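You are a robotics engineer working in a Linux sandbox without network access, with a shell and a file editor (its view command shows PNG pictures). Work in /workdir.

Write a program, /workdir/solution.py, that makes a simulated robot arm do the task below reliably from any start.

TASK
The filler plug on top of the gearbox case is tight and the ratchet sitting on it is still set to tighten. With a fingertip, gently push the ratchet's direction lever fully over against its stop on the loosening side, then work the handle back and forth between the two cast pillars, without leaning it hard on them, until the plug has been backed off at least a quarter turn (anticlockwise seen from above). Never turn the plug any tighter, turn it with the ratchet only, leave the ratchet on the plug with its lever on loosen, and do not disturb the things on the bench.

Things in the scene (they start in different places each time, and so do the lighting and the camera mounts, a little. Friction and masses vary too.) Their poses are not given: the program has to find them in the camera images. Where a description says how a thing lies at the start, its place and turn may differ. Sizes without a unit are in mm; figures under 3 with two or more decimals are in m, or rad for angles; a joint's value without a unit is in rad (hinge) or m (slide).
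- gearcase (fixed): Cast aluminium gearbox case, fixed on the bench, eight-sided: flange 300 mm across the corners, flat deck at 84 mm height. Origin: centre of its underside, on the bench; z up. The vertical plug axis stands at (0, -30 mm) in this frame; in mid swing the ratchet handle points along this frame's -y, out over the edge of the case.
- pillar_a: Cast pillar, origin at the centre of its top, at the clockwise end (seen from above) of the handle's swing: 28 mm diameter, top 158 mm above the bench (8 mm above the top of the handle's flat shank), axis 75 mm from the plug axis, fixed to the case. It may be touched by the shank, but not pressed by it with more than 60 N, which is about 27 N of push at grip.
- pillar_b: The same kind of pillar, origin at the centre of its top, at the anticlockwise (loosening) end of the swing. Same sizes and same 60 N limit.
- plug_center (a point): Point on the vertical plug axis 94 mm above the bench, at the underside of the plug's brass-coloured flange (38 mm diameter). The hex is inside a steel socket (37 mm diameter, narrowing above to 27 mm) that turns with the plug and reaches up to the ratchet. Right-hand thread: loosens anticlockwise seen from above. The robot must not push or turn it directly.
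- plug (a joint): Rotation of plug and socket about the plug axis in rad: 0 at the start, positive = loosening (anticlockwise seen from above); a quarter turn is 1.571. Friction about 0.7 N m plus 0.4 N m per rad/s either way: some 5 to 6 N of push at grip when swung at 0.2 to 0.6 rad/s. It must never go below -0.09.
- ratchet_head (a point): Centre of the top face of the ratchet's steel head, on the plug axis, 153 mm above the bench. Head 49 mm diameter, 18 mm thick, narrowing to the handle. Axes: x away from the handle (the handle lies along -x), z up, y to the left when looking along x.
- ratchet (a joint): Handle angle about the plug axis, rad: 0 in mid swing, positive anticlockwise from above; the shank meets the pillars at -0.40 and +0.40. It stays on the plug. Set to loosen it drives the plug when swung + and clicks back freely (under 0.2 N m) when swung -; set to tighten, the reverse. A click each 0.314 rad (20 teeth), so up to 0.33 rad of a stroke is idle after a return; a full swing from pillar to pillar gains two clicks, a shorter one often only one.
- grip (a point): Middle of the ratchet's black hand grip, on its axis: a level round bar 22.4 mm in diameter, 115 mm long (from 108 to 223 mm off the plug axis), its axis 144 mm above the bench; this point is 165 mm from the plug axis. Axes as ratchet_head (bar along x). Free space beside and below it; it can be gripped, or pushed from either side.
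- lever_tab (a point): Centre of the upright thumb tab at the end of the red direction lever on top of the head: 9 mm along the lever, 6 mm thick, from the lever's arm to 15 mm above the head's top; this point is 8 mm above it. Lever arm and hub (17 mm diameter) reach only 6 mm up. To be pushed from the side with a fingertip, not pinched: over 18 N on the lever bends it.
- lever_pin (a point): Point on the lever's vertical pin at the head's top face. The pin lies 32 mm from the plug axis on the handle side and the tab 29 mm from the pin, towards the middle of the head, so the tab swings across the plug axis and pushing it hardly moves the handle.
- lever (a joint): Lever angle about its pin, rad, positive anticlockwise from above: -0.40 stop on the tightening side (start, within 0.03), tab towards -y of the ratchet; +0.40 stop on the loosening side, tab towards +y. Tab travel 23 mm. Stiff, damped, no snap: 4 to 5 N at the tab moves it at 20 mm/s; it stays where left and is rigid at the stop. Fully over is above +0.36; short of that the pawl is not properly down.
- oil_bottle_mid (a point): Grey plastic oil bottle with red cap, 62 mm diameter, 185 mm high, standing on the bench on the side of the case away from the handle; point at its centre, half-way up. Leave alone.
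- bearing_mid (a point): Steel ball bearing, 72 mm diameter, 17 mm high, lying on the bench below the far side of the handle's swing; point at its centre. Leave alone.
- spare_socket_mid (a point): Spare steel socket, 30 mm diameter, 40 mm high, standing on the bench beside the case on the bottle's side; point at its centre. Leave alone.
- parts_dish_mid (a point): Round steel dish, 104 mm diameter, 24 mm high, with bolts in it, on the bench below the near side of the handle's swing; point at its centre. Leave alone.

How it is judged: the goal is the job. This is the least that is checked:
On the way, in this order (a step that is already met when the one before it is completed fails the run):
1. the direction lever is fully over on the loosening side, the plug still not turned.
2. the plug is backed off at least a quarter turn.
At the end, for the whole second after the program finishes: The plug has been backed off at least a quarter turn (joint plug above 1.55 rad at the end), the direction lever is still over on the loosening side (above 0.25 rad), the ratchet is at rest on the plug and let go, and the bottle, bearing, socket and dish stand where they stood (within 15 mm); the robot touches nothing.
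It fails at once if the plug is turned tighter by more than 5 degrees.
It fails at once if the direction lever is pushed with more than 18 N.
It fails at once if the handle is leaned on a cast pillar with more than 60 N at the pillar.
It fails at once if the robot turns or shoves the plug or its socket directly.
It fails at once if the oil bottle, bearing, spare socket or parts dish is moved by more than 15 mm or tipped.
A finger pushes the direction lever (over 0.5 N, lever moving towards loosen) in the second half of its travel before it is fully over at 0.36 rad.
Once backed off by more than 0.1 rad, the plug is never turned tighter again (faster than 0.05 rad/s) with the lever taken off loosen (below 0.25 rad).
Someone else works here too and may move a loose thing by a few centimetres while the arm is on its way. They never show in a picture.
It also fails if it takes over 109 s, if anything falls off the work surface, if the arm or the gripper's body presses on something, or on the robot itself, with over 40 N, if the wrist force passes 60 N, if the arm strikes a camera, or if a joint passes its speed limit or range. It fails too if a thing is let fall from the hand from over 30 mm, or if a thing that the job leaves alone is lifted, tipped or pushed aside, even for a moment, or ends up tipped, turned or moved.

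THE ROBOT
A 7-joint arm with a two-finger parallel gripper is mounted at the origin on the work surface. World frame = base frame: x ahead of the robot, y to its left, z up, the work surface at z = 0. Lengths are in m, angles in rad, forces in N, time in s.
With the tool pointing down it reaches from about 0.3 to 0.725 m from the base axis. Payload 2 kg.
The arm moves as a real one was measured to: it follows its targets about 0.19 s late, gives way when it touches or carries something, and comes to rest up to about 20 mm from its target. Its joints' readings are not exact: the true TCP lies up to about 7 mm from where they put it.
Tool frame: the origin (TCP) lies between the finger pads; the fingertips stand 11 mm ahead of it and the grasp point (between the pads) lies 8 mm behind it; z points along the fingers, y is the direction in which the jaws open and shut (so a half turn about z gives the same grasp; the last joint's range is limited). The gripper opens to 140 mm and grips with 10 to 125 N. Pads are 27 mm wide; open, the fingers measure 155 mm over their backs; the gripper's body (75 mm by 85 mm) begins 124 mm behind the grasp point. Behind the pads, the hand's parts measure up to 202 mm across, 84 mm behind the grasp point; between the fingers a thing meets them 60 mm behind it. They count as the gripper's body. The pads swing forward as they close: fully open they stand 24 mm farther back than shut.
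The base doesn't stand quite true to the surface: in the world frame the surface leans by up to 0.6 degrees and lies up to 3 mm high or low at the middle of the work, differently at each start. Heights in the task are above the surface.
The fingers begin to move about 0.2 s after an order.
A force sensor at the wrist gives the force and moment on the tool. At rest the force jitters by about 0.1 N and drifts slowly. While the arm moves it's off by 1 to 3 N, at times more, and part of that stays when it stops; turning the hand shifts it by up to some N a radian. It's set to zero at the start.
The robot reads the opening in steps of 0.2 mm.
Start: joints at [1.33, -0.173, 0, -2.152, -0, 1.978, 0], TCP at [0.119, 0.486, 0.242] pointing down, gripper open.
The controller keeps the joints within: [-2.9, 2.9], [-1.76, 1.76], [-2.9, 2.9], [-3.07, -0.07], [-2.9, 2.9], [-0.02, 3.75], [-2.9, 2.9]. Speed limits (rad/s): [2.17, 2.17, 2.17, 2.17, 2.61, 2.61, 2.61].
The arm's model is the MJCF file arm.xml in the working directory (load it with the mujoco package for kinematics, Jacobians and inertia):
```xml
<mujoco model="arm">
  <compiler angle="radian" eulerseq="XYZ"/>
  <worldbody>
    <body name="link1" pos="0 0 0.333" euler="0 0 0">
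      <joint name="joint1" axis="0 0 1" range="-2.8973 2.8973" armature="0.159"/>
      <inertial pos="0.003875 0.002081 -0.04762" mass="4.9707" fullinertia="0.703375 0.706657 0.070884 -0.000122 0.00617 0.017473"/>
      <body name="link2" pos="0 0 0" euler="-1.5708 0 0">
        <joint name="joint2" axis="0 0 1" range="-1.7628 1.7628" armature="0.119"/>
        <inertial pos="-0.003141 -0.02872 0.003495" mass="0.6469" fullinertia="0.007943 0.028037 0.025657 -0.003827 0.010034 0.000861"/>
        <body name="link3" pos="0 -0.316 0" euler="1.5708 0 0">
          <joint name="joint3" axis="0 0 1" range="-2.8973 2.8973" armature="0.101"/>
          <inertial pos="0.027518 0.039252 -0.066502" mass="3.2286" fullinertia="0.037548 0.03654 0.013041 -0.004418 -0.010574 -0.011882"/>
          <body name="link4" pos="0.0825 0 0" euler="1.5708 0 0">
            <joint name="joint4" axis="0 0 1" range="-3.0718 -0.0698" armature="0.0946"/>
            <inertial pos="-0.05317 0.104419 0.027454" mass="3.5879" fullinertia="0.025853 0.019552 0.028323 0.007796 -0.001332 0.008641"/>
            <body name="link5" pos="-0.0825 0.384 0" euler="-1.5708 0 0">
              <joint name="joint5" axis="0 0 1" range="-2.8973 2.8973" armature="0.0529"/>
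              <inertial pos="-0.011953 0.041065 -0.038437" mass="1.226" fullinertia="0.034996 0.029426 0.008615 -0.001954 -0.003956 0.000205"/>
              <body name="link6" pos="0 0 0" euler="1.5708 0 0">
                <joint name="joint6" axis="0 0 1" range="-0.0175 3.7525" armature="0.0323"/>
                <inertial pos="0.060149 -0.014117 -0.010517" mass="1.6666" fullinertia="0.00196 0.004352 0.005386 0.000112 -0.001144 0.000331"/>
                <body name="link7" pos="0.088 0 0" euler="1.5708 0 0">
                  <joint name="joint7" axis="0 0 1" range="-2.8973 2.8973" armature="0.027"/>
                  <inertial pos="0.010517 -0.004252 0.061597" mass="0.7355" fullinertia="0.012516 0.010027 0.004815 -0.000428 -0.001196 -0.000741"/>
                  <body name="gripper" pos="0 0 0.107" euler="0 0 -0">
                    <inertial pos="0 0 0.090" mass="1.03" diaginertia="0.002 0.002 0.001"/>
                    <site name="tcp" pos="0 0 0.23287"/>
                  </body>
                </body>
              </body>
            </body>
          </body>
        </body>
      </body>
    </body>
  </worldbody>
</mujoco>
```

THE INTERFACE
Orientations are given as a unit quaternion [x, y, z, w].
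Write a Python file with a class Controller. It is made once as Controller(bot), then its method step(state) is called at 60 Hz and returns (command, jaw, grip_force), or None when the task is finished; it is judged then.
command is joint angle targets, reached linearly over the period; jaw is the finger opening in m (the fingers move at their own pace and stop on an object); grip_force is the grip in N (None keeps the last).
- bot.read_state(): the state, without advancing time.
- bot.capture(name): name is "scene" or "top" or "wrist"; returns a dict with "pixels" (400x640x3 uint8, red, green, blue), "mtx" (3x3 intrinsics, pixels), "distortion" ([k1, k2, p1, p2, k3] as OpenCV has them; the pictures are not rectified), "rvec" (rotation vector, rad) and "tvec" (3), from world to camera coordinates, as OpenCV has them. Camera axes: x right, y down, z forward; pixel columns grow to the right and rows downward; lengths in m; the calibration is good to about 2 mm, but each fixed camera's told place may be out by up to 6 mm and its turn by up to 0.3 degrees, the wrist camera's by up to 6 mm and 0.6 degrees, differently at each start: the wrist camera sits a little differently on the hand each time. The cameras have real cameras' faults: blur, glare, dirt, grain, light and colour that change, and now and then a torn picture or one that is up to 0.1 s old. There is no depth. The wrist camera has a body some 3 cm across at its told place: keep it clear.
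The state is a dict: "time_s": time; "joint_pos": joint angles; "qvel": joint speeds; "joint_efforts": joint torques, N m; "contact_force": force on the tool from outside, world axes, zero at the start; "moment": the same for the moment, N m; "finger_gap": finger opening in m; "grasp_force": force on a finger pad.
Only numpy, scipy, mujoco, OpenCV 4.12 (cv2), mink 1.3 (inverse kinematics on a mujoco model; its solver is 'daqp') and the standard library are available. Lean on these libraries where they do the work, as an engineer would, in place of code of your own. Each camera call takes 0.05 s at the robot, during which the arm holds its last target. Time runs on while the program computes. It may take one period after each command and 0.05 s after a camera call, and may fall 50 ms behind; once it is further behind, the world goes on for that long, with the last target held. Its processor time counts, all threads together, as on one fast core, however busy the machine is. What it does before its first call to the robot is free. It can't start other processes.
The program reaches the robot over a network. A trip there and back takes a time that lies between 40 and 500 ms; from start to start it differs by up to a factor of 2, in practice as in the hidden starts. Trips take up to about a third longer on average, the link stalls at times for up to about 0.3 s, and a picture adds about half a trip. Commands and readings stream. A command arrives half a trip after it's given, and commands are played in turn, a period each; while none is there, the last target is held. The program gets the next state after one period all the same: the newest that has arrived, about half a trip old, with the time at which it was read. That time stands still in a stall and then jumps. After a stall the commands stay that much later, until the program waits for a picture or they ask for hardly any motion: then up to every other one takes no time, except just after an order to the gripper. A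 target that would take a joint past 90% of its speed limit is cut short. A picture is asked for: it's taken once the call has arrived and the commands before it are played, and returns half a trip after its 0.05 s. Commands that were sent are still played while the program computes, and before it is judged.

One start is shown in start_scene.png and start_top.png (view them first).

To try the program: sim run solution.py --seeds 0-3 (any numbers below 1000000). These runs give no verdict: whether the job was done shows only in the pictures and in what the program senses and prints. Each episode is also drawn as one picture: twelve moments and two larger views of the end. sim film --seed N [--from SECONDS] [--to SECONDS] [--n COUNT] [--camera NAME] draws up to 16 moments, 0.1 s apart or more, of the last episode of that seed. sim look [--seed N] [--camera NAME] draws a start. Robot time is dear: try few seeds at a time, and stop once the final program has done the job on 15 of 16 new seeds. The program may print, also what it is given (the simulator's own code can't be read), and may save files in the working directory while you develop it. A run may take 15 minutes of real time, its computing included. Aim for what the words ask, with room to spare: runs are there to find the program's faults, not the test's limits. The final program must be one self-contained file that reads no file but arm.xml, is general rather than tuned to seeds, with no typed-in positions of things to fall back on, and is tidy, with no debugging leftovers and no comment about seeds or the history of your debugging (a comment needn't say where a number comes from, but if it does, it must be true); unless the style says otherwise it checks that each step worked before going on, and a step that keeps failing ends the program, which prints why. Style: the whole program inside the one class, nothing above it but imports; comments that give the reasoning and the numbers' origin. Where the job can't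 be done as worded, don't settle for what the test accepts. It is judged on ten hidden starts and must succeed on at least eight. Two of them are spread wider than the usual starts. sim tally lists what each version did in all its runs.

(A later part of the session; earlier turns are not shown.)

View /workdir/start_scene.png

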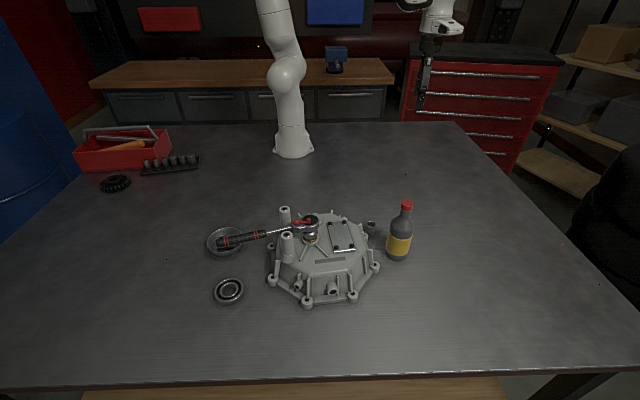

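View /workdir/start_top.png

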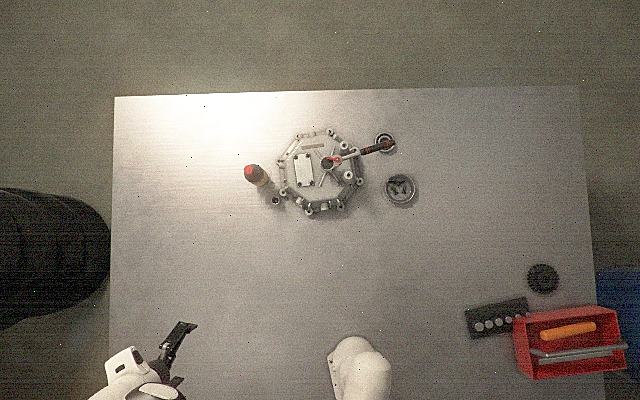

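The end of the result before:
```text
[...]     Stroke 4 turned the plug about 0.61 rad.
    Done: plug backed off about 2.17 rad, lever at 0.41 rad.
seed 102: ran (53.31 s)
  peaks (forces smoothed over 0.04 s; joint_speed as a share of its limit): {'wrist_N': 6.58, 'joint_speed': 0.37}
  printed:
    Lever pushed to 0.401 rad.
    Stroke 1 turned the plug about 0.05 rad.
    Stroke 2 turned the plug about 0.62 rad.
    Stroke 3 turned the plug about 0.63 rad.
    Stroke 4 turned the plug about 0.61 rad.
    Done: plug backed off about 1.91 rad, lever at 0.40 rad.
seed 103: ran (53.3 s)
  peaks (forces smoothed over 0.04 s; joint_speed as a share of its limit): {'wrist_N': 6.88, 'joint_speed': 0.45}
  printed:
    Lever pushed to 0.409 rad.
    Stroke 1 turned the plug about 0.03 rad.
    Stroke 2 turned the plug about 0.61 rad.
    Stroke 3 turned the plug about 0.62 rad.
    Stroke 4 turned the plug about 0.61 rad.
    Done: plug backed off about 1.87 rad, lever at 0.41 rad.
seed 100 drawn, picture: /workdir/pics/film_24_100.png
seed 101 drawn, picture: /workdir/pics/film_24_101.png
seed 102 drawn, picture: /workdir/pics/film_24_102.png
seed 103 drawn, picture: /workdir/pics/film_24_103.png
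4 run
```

```bash
cd /workdir; cat > stress.py <<'E'
import pickle,glob,numpy as np,cv2
from solution import Controller
np.set_printoptions(precision=3,suppress=True,linewidth=170)
rng=np.random.default_rng(0)
def deg(p,kind):
    im=p['pixels'].astype(np.float32)
    if kind=='dark':im=im*.4+rng.normal(0,4,im.shape)
    if kind=='bright':im=im*1.7+20
    if kind=='blur':im=cv2.GaussianBlur(im,(0,0),1.5)
    if kind=='noise':im=im+rng.normal(0,12,im.shape)
    if kind=='tint':im=im*[1.25,.95,.75]
    if kind=='haze':
        y,x=np.mgrid[:400,:640];im=im+120*np.exp(-((x-330)**2+(y-180)**2)/2/70**2)[...,None]
    return dict(p,pixels=im.clip(0,255).astype(np.uint8))
for kind in('none','dark','bright','blur','noise','tint','haze'):
    out=[];co=[];ca=[]
    for f in sorted(glob.glob('data/r_*.pkl')):
        d=pickle.load(open(f,'rb'));L=d['log']
        class B:
            def read_state(s):return L[0]['st']
            def capture(s,n):return deg(W[1][2],kind)
        c=Controller(B());r=c.spot_ratchet(deg(d['pics'][0][2],kind));co.append(-1 if r is None else np.linalg.norm(r[0]-d['fits'][0][4][:3])*1e3)
        W=[p for p in d['pics'] if p[0]=='wrist'];c.sense([l['st'] for l in L if l['st']['time_s']<=W[1][1]][-1]);c.wait=lambda s:iter(());c.finger_pictures=[deg(W[0][2],kind)]
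        try:list(c.calibrate_camera());ca.append(np.linalg.norm(c.camera_fix[1]-d['fits'][0][3][1])*1e3)
        except RuntimeError:ca.append(-1)
        for p,c.head,c.handle,c.camera_fix,r0 in d['fits']:
            r=c.fit_ratchet(deg(p,kind));out.append(np.full(6,np.nan) if r is None else abs(r-r0)*[1e3,1e3,1e3,1,1,1])
    out=np.array(out);print(kind,'coarse',np.round(co),'cal',np.round(ca,1),'fit fails',np.isnan(out[:,0]).sum(),'/',len(out),np.nanmax(out,0))
E
python stress.py; sed -n 1,345p solution.py
```

```text
none coarse [12. 13.  6. 12. 15.  4.] cal [0.2 0.3 0.6 1.9 0.4 2.1] fit fails 0 / 36 [0. 0. 0. 0. 0. 0.]
dark coarse [12. 13.  6. 12. 16.  4.] cal [0.3 0.3 0.6 1.9 0.5 2.1] fit fails 0 / 36 [0.141 0.128 0.245 0.002 0.001 0.033]
bright coarse [12. 12.  6. 11. 12. 12.] cal [0.3 0.4 0.3 1.8 0.4 1.7] fit fails 0 / 36 [0.578 0.191 1.098 0.006 0.003 0.033]
blur coarse [12. 12.  4. 12. 11.  4.] cal [0.1 0.3 0.5 1.6 0.3 1.8] fit fails 0 / 36 [0.103 0.282 1.796 0.002 0.002 0.007]
noise coarse [12. 12. 10. 13. 15.  4.] cal [0.2 0.3 0.5 1.9 0.4 2. ] fit fails 0 / 36 [0.166 0.133 0.311 0.002 0.001 0.035]
tint coarse [12. 12.  6. 12. 15. 12.] cal [0.3 0.3 0.5 1.9 0.4 2. ] fit fails 0 / 36 [0.105 0.064 0.128 0.001 0.001 0.007]
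haze coarse [-1. 12. -1. -1. -1.  3.] cal [0.2 0.3 0.6 1.9 0.4 2. ] fit fails 0 / 36 [0.433 0.266 0.363 0.005 0.003 0.029]
from collections import deque

import cv2
import mink
import mujoco
import numpy as np
from scipy import ndimage, optimize


class Controller:
    """Sets a ratchet to loosen with a fingertip, then ratchets the plug loose.

    The job is one generator (job) that yields once per control period. It sets
    a wanted hand pose and a wanted push; command() turns those into joint
    targets. The arm is soft, so a push is bounded by what is asked for, however
    late the readings come.

    Units are m, rad, N, s. A "heading" is the world direction of an x axis
    (away from the handle). The hand keeps the ratchet's heading throughout:
    the jaws then work across the handle and the wrist camera is above it.
    """

    DT = 1 / 60

    # The arm acts as springs on the joints plus a spring at the flange. These
    # values reproduce the joint efforts logged at rest.
    JOINT_SPRINGS = np.diag([40., 30, 50, 25, 35, 25, 10])
    FLANGE_SPRINGS = np.diag([400., 400, 400, 15, 15, 15])
    # Dry friction (N m) and uncompensated weight (N), from slow joint sweeps.
    FRICTION = np.array([0.78, 1.02, 0.72, 0.85, 0.86, 0.66, 0.36])
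    SAG = 3.55

    # From the task description.
    HEAD_HEIGHT = 0.153
    PIN_RADIUS = 0.032
    PILLAR_RADIUS = 0.075
    GRIP_BELOW_HEAD = 0.009
    GRIP_DIAMETER = 0.0224
    LEVER_OVER = 0.36
    CLICK = 2 * np.pi / 20
    OPEN = 0.14
    TIP_AHEAD = 0.011
    GRASP_BEHIND = 0.008
    # Each pillar's bearing from mid swing, measured in wrist pictures.
    PILLAR_BEARING = 0.685

    # Hand height over the head for pictures: close, yet well clear of the tab.
    LOOK_HEIGHT = 0.065
    # Fingertip over the head: above the lever's 6 mm arm, below the 15 mm tab top.
    TIP_HEIGHT = 0.007
    # About twice what moves the lever, under half the 18 N that bends it.
    LEVER_PUSH = 8.0
    # Where the grip is held: the pads lie well on it and the reach stays short.
    HOLD_RADIUS = 0.15
    # Just inside the pillars (0.40); 0.75 in all, where two clicks need 0.65.
    SWING = 0.375
    # A quarter turn, and a margin for the force-based count.
    TURN_WANTED = np.pi / 2 + 0.15

    def __init__(self, bot):
        self.bot = bot
        self.model = mujoco.MjModel.from_xml_path("arm.xml")
        self.sensed = mink.Configuration(self.model)
        self.wanted = mink.Configuration(self.model)
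        self.hand_task = mink.FrameTask("tcp", "site", 1.0, 0.3)
        # Holding joint 3 at zero uses up the spare freedom.
        self.elbow_task = mink.PostureTask(self.model, [0, 0, 0.3, 0, 0, 0, 0])
        self.elbow_task.set_target(np.zeros(7))
        self.limits = [mink.ConfigurationLimit(self.model, min_distance_from_limits=0.06)]

        self.forces = deque(maxlen=8)
        self.sense(bot.read_state())
        self.wanted.update(self.state["joint_pos"])
        # Wanted hand pose (x, y, z, heading), the tool always pointing down.
        self.pose = np.r_[self.tcp, np.arctan2(self.axes[1, 0], self.axes[0, 0])]
        self.path = deque([self.tcp] * 45, maxlen=45)
        self.push = np.zeros(3)
        self.touching = False
        self.trim = np.zeros(3)
        self.sliding = np.zeros(7)
        self.jaw = self.OPEN
        self.force_zero = np.zeros(3)
        self.force_limit = np.inf

        self.finger_pictures = []
        self.camera_fix = (np.eye(3), np.zeros(3))
        self.head = self.case = self.handle = self.lever = None
        self.steps = self.run()

    def step(self, state):
        elapsed = min(state["time_s"] - self.state["time_s"], 2 * self.DT)
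        self.sense(state)
        try:
            next(self.steps)
        except StopIteration:
            return None
        # 30 N of grip holds the bar against the 6 N or so that swings it.
        return self.command(elapsed), self.jaw, 30.0

    # ------------------------------------------------------------------ the job

    def run(self):
        try:
            yield from self.job()
        except RuntimeError as reason:
            print(f"Stopped: {reason}.")
            yield from self.withdraw()

    def job(self):
        yield from self.find_ratchet()
        yield from self.set_lever()
        yield from self.take_handle()
        turned = yield from self.work_handle()
        # Ease back by less than a click: a handle let go under load springs away.
        yield from self.swing(-1, self.SWING - 0.2)
        yield from self.wait(0.5)
        yield from self.withdraw()
        yield from self.look()
        if self.lever < self.LEVER_OVER:
            raise RuntimeError(f"the lever has come off its stop ({self.lever:.2f} rad)")
        print(f"Done: plug backed off about {turned:.2f} rad, lever at {self.lever:.2f} rad.")

    def find_ratchet(self):
        for camera in ("top", "top", "top", "scene", "scene"):
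            found = self.spot_ratchet(self.bot.capture(camera))
            if found is not None:
                break
        else:
            raise RuntimeError("the fixed cameras do not show the ratchet")
        self.head, self.handle = found
        self.finger_pictures.append(self.bot.capture("wrist"))
        # Cross at 0.3 m, over 0.1 m above the oil bottle.
        yield from self.move(np.r_[self.pose[:2], 0.30, self.pose[3]], 0.6)
        yield from self.move(np.r_[self.head[:2], 0.30, self.handle], 2.4)
        yield from self.move(self.at_ratchet(-0.01, 0, self.LOOK_HEIGHT), 1.0)
        yield from self.settle(0.01)
        yield from self.calibrate_camera()
        yield from self.look()

    def look(self):
        """Measure head, case, handle and lever; two pictures have to agree."""
        self.jaw = self.OPEN
        # Other viewpoints get round glare or dirt on the lens.
        for x, y in ((-0.01, 0), (0.005, 0.025), (-0.02, -0.025)):
            yield from self.move(self.at_ratchet(x, y, self.LOOK_HEIGHT))
            yield from self.settle(0.01)
            fits = []
            for _ in range(3):
                fit = self.fit_ratchet(self.bot.capture("wrist"))
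                if fit is None:
                    continue
                for other in fits:
                    if np.all(abs(fit - other) < [0.0015, 0.0015, 0.002, 0.015, 0.015, 0.03]):
                        mean = (fit + other) / 2
                        self.head = mean[:3]
                        self.case, self.handle, self.lever = mean[3:]
                        return
                fits.append(fit)
        raise RuntimeError("the wrist camera cannot make out the ratchet")

    def set_lever(self):
        height = self.TIP_HEIGHT
        # The camera reads the lever to about 0.01 rad: a near thing earns a second push.
        for doubt in (0.015, 0.0, 0.0):
            short_by = yield from self.push_lever(height)
            yield from self.look()
            print(f"Lever pushed to {self.lever:.3f} rad.")
            if self.lever > self.LEVER_OVER + doubt:
                return
            # Past the stop means over the tab; far short means against the head.
            if short_by < -0.004:
                height -= 0.003
            elif short_by > 0.015:
                height += 0.003
        raise RuntimeError("the lever will not go over to loosen")

    def push_lever(self, height):
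        """Push the tab with the back of the shut fingers; return how short they stop."""
        # Hand y at which the 7.5 mm thick finger meets the tab (24.5 to 33.5 mm
        # from the pin, 6 mm thick) at the tightening and at the loosening stop.
        meet, stop = -0.0233, -0.0007
        start = meet - 0.007
        z = height + self.TIP_AHEAD
        across = self.turn([0, 1, 0], self.handle)
        self.jaw = 0.0
        yield from self.move(self.at_ratchet(0, start, z + 0.02), 1.0)
        yield from self.settle(0.003)
        if self.state["finger_gap"] > 0.002:
            raise RuntimeError("the fingers do not shut")
        self.guard(8.0)
        yield from self.move(self.at_ratchet(0, start, z), 0.9)
        yield from self.settle(0.001)

        # Carry the lever over with about the force it needs, then lean it on its stop.
        self.guard(13.0)
        self.touching = True
        for share in self.ramp(2.6):
            y = start + share * (stop - start)
            self.pose = self.at_ratchet(0, y, z)
            self.push = across * np.interp(y, [meet - 0.002, meet + 0.006], [0, 3.5])
            yield
        yield from self.lean(self.LEVER_PUSH * across, 1.2)
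        yield from self.wait(0.8)
        short_by = (self.pose[:3] - self.tcp) @ across

        # Back off sideways first, so that lifting does not drag the tab.
        yield from self.lean(np.zeros(3), 0.5)
        yield from self.move(self.at_ratchet(0, stop - 0.012, z), 0.7)
        self.touching = False
        yield from self.move(self.at_ratchet(0, stop - 0.012, self.LOOK_HEIGHT), 0.8)
        self.force_limit = np.inf
        return short_by

    def take_handle(self):
        for _ in range(2):
            self.jaw = 0.06
            yield from self.move(self.at_ratchet(-self.HOLD_RADIUS, 0, 0.04), 1.3)
            yield from self.settle(0.005)
            self.guard(10.0)
            yield from self.move(self.at_grip(self.handle - self.case), 1.2)
            yield from self.settle(0.002)
            self.guard(20.0)
            self.touching = True
            # Close slowly: at their own pace the pads would slap the handle.
            for share in self.ramp(1.4):
                self.jaw = 0.06 * (1 - share)
                yield
            yield from self.wait(0.5)
            if self.holding():
                return
            yield from self.withdraw()
            yield from self.look()
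        raise RuntimeError("the fingers do not close on the grip")

    def work_handle(self):
        """Swing until the plug has turned enough; return the turn."""
        # Loosening comes first: that way is harmless whichever way the pawl lies.
        turned = 0.0
        for stroke in range(6):
            if stroke:
                yield from self.swing(-1, -self.SWING)
            loaded = yield from self.swing(+1, self.SWING)
            # Count low: some 0.05 rad of the loaded travel only takes up the
            # give in the fingers, and a return gains two clicks at most.
            gain = np.clip(loaded - 0.05, 0, 2 * self.CLICK)
            turned += gain
            print(f"Stroke {stroke + 1} turned the plug about {gain:.2f} rad.")
            if turned > self.TURN_WANTED:
                return turned
            if stroke and gain < self.CLICK / 2:
                raise RuntimeError("the ratchet does not drive the plug")
            # Another stroke and the finish take some 15 s of the 109 s allowed.
            if self.state["time_s"] > 88:
                break
        raise RuntimeError(f"the plug has only turned {turned:.2f} rad in the time allowed")

    def swing(self, way, end):
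        """Swing to the angle end (way +1 loosens); return the angle covered under load."""
        begin = self.pose[3] - self.case
        # The plug takes 0.7 N m and more, clicking back under 0.2 N m.
        torque = 0.8 if way > 0 else -0.1
        before = np.cross(self.pose[:3] - self.head, self.push)[2]
        felt = []

        def carry(angle, torque):
            self.pose = self.at_grip(angle)
            self.push = self.turn([0, -torque / self.HOLD_RADIUS, 0], self.pose[3])
            felt.append((self.held_angle(), self.plug_torque()))

        for tick, share in enumerate(self.ramp(0.6 + abs(end - begin) / 0.35)):
            carry(begin + share * (end - begin),
                  np.interp(tick * self.DT, [0, 0.6], [before, torque]))
            yield
        # Once the readings have caught up, push harder until the handle is there.
        # The most, 1.6 N m, would be 22 N on a pillar against the 60 N allowed.
        since = self.state["time_s"]
        while way * (end - self.held_angle()) > 0.015 and abs(torque) < 1.6:
            self.check_force()
            if self.state["time_s"] - since > 0.45:
                torque += way * 0.5 * self.DT
            carry(end, torque)
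            yield
        if not self.holding():
            raise RuntimeError("the grip has slipped out of the fingers")
        if way * (end - self.held_angle()) > 0.08:
            raise RuntimeError("the handle is stuck part way through its swing")
        # Half the plug's friction tells driving from idling.
        angles, torques = np.array(felt).T
        return np.diff(angles) @ (torques[1:] > 0.35)

    def holding(self):
        return abs(self.state["finger_gap"] - self.GRIP_DIAMETER) < 0.004

    def withdraw(self):
        """Stop pushing, let go and rise clear."""
        self.force_limit = np.inf
        yield from self.lean(np.zeros(3), 0.5)
        # Shut fingers beside the lever must stay shut, or they would sweep it.
        if self.state["finger_gap"] > 0.01:
            self.jaw = 0.06
            yield from self.wait(0.9)
        self.touching = False
        clear = max(self.pose[2], self.HEAD_HEIGHT + self.LOOK_HEIGHT)
        yield from self.move(np.r_[self.pose[:2], clear, self.pose[3]], 1.0)
        yield from self.wait(0.3)

    # ----------------------------------------------------------------- geometry

    @staticmethod
    def turn(vectors, heading):
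        c, s = np.cos(heading), np.sin(heading)
        return np.asarray(vectors) @ np.array([[c, s, 0], [-s, c, 0], [0, 0, 1]])

    def at_ratchet(self, x, y, z):
        """Hand pose at a point given in the frame of the ratchet's head."""
        return np.r_[self.head + self.turn([x, y, z], self.handle), self.handle]

    def at_grip(self, angle):
        """Hand pose that holds the grip at this angle from mid swing."""
        offset = [-self.HOLD_RADIUS, 0, -self.GRIP_BELOW_HEAD - self.GRASP_BEHIND]
        return np.r_[self.head + self.turn(offset, self.case + angle), self.case + angle]

    def held_angle(self):
        grasp = self.tcp - self.GRASP_BEHIND * self.axes[:, 2]
        x, y, _ = self.turn(self.head - grasp, -self.case)
        return np.arctan2(y, x)

    def plug_torque(self):
        """Torque that the hand puts on the handle about the plug axis."""
        return -np.cross(self.tcp - self.head, self.force())[2] - self.state["moment"][2]

    # ------------------------------------------------------------------- motion

    def sense(self, state):
        self.state = state
        self.sensed.update(state["joint_pos"])
        site = self.sensed.data.site("tcp")
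        self.tcp, self.axes = site.xpos.copy(), site.xmat.reshape(3, 3).copy()
        self.forces.append(state["contact_force"])

    def force(self):
        return np.mean(self.forces, axis=0) - self.force_zero

    def guard(self, limit):
        """Zero the force (the hand must be free) and stop the job above a limit."""
```

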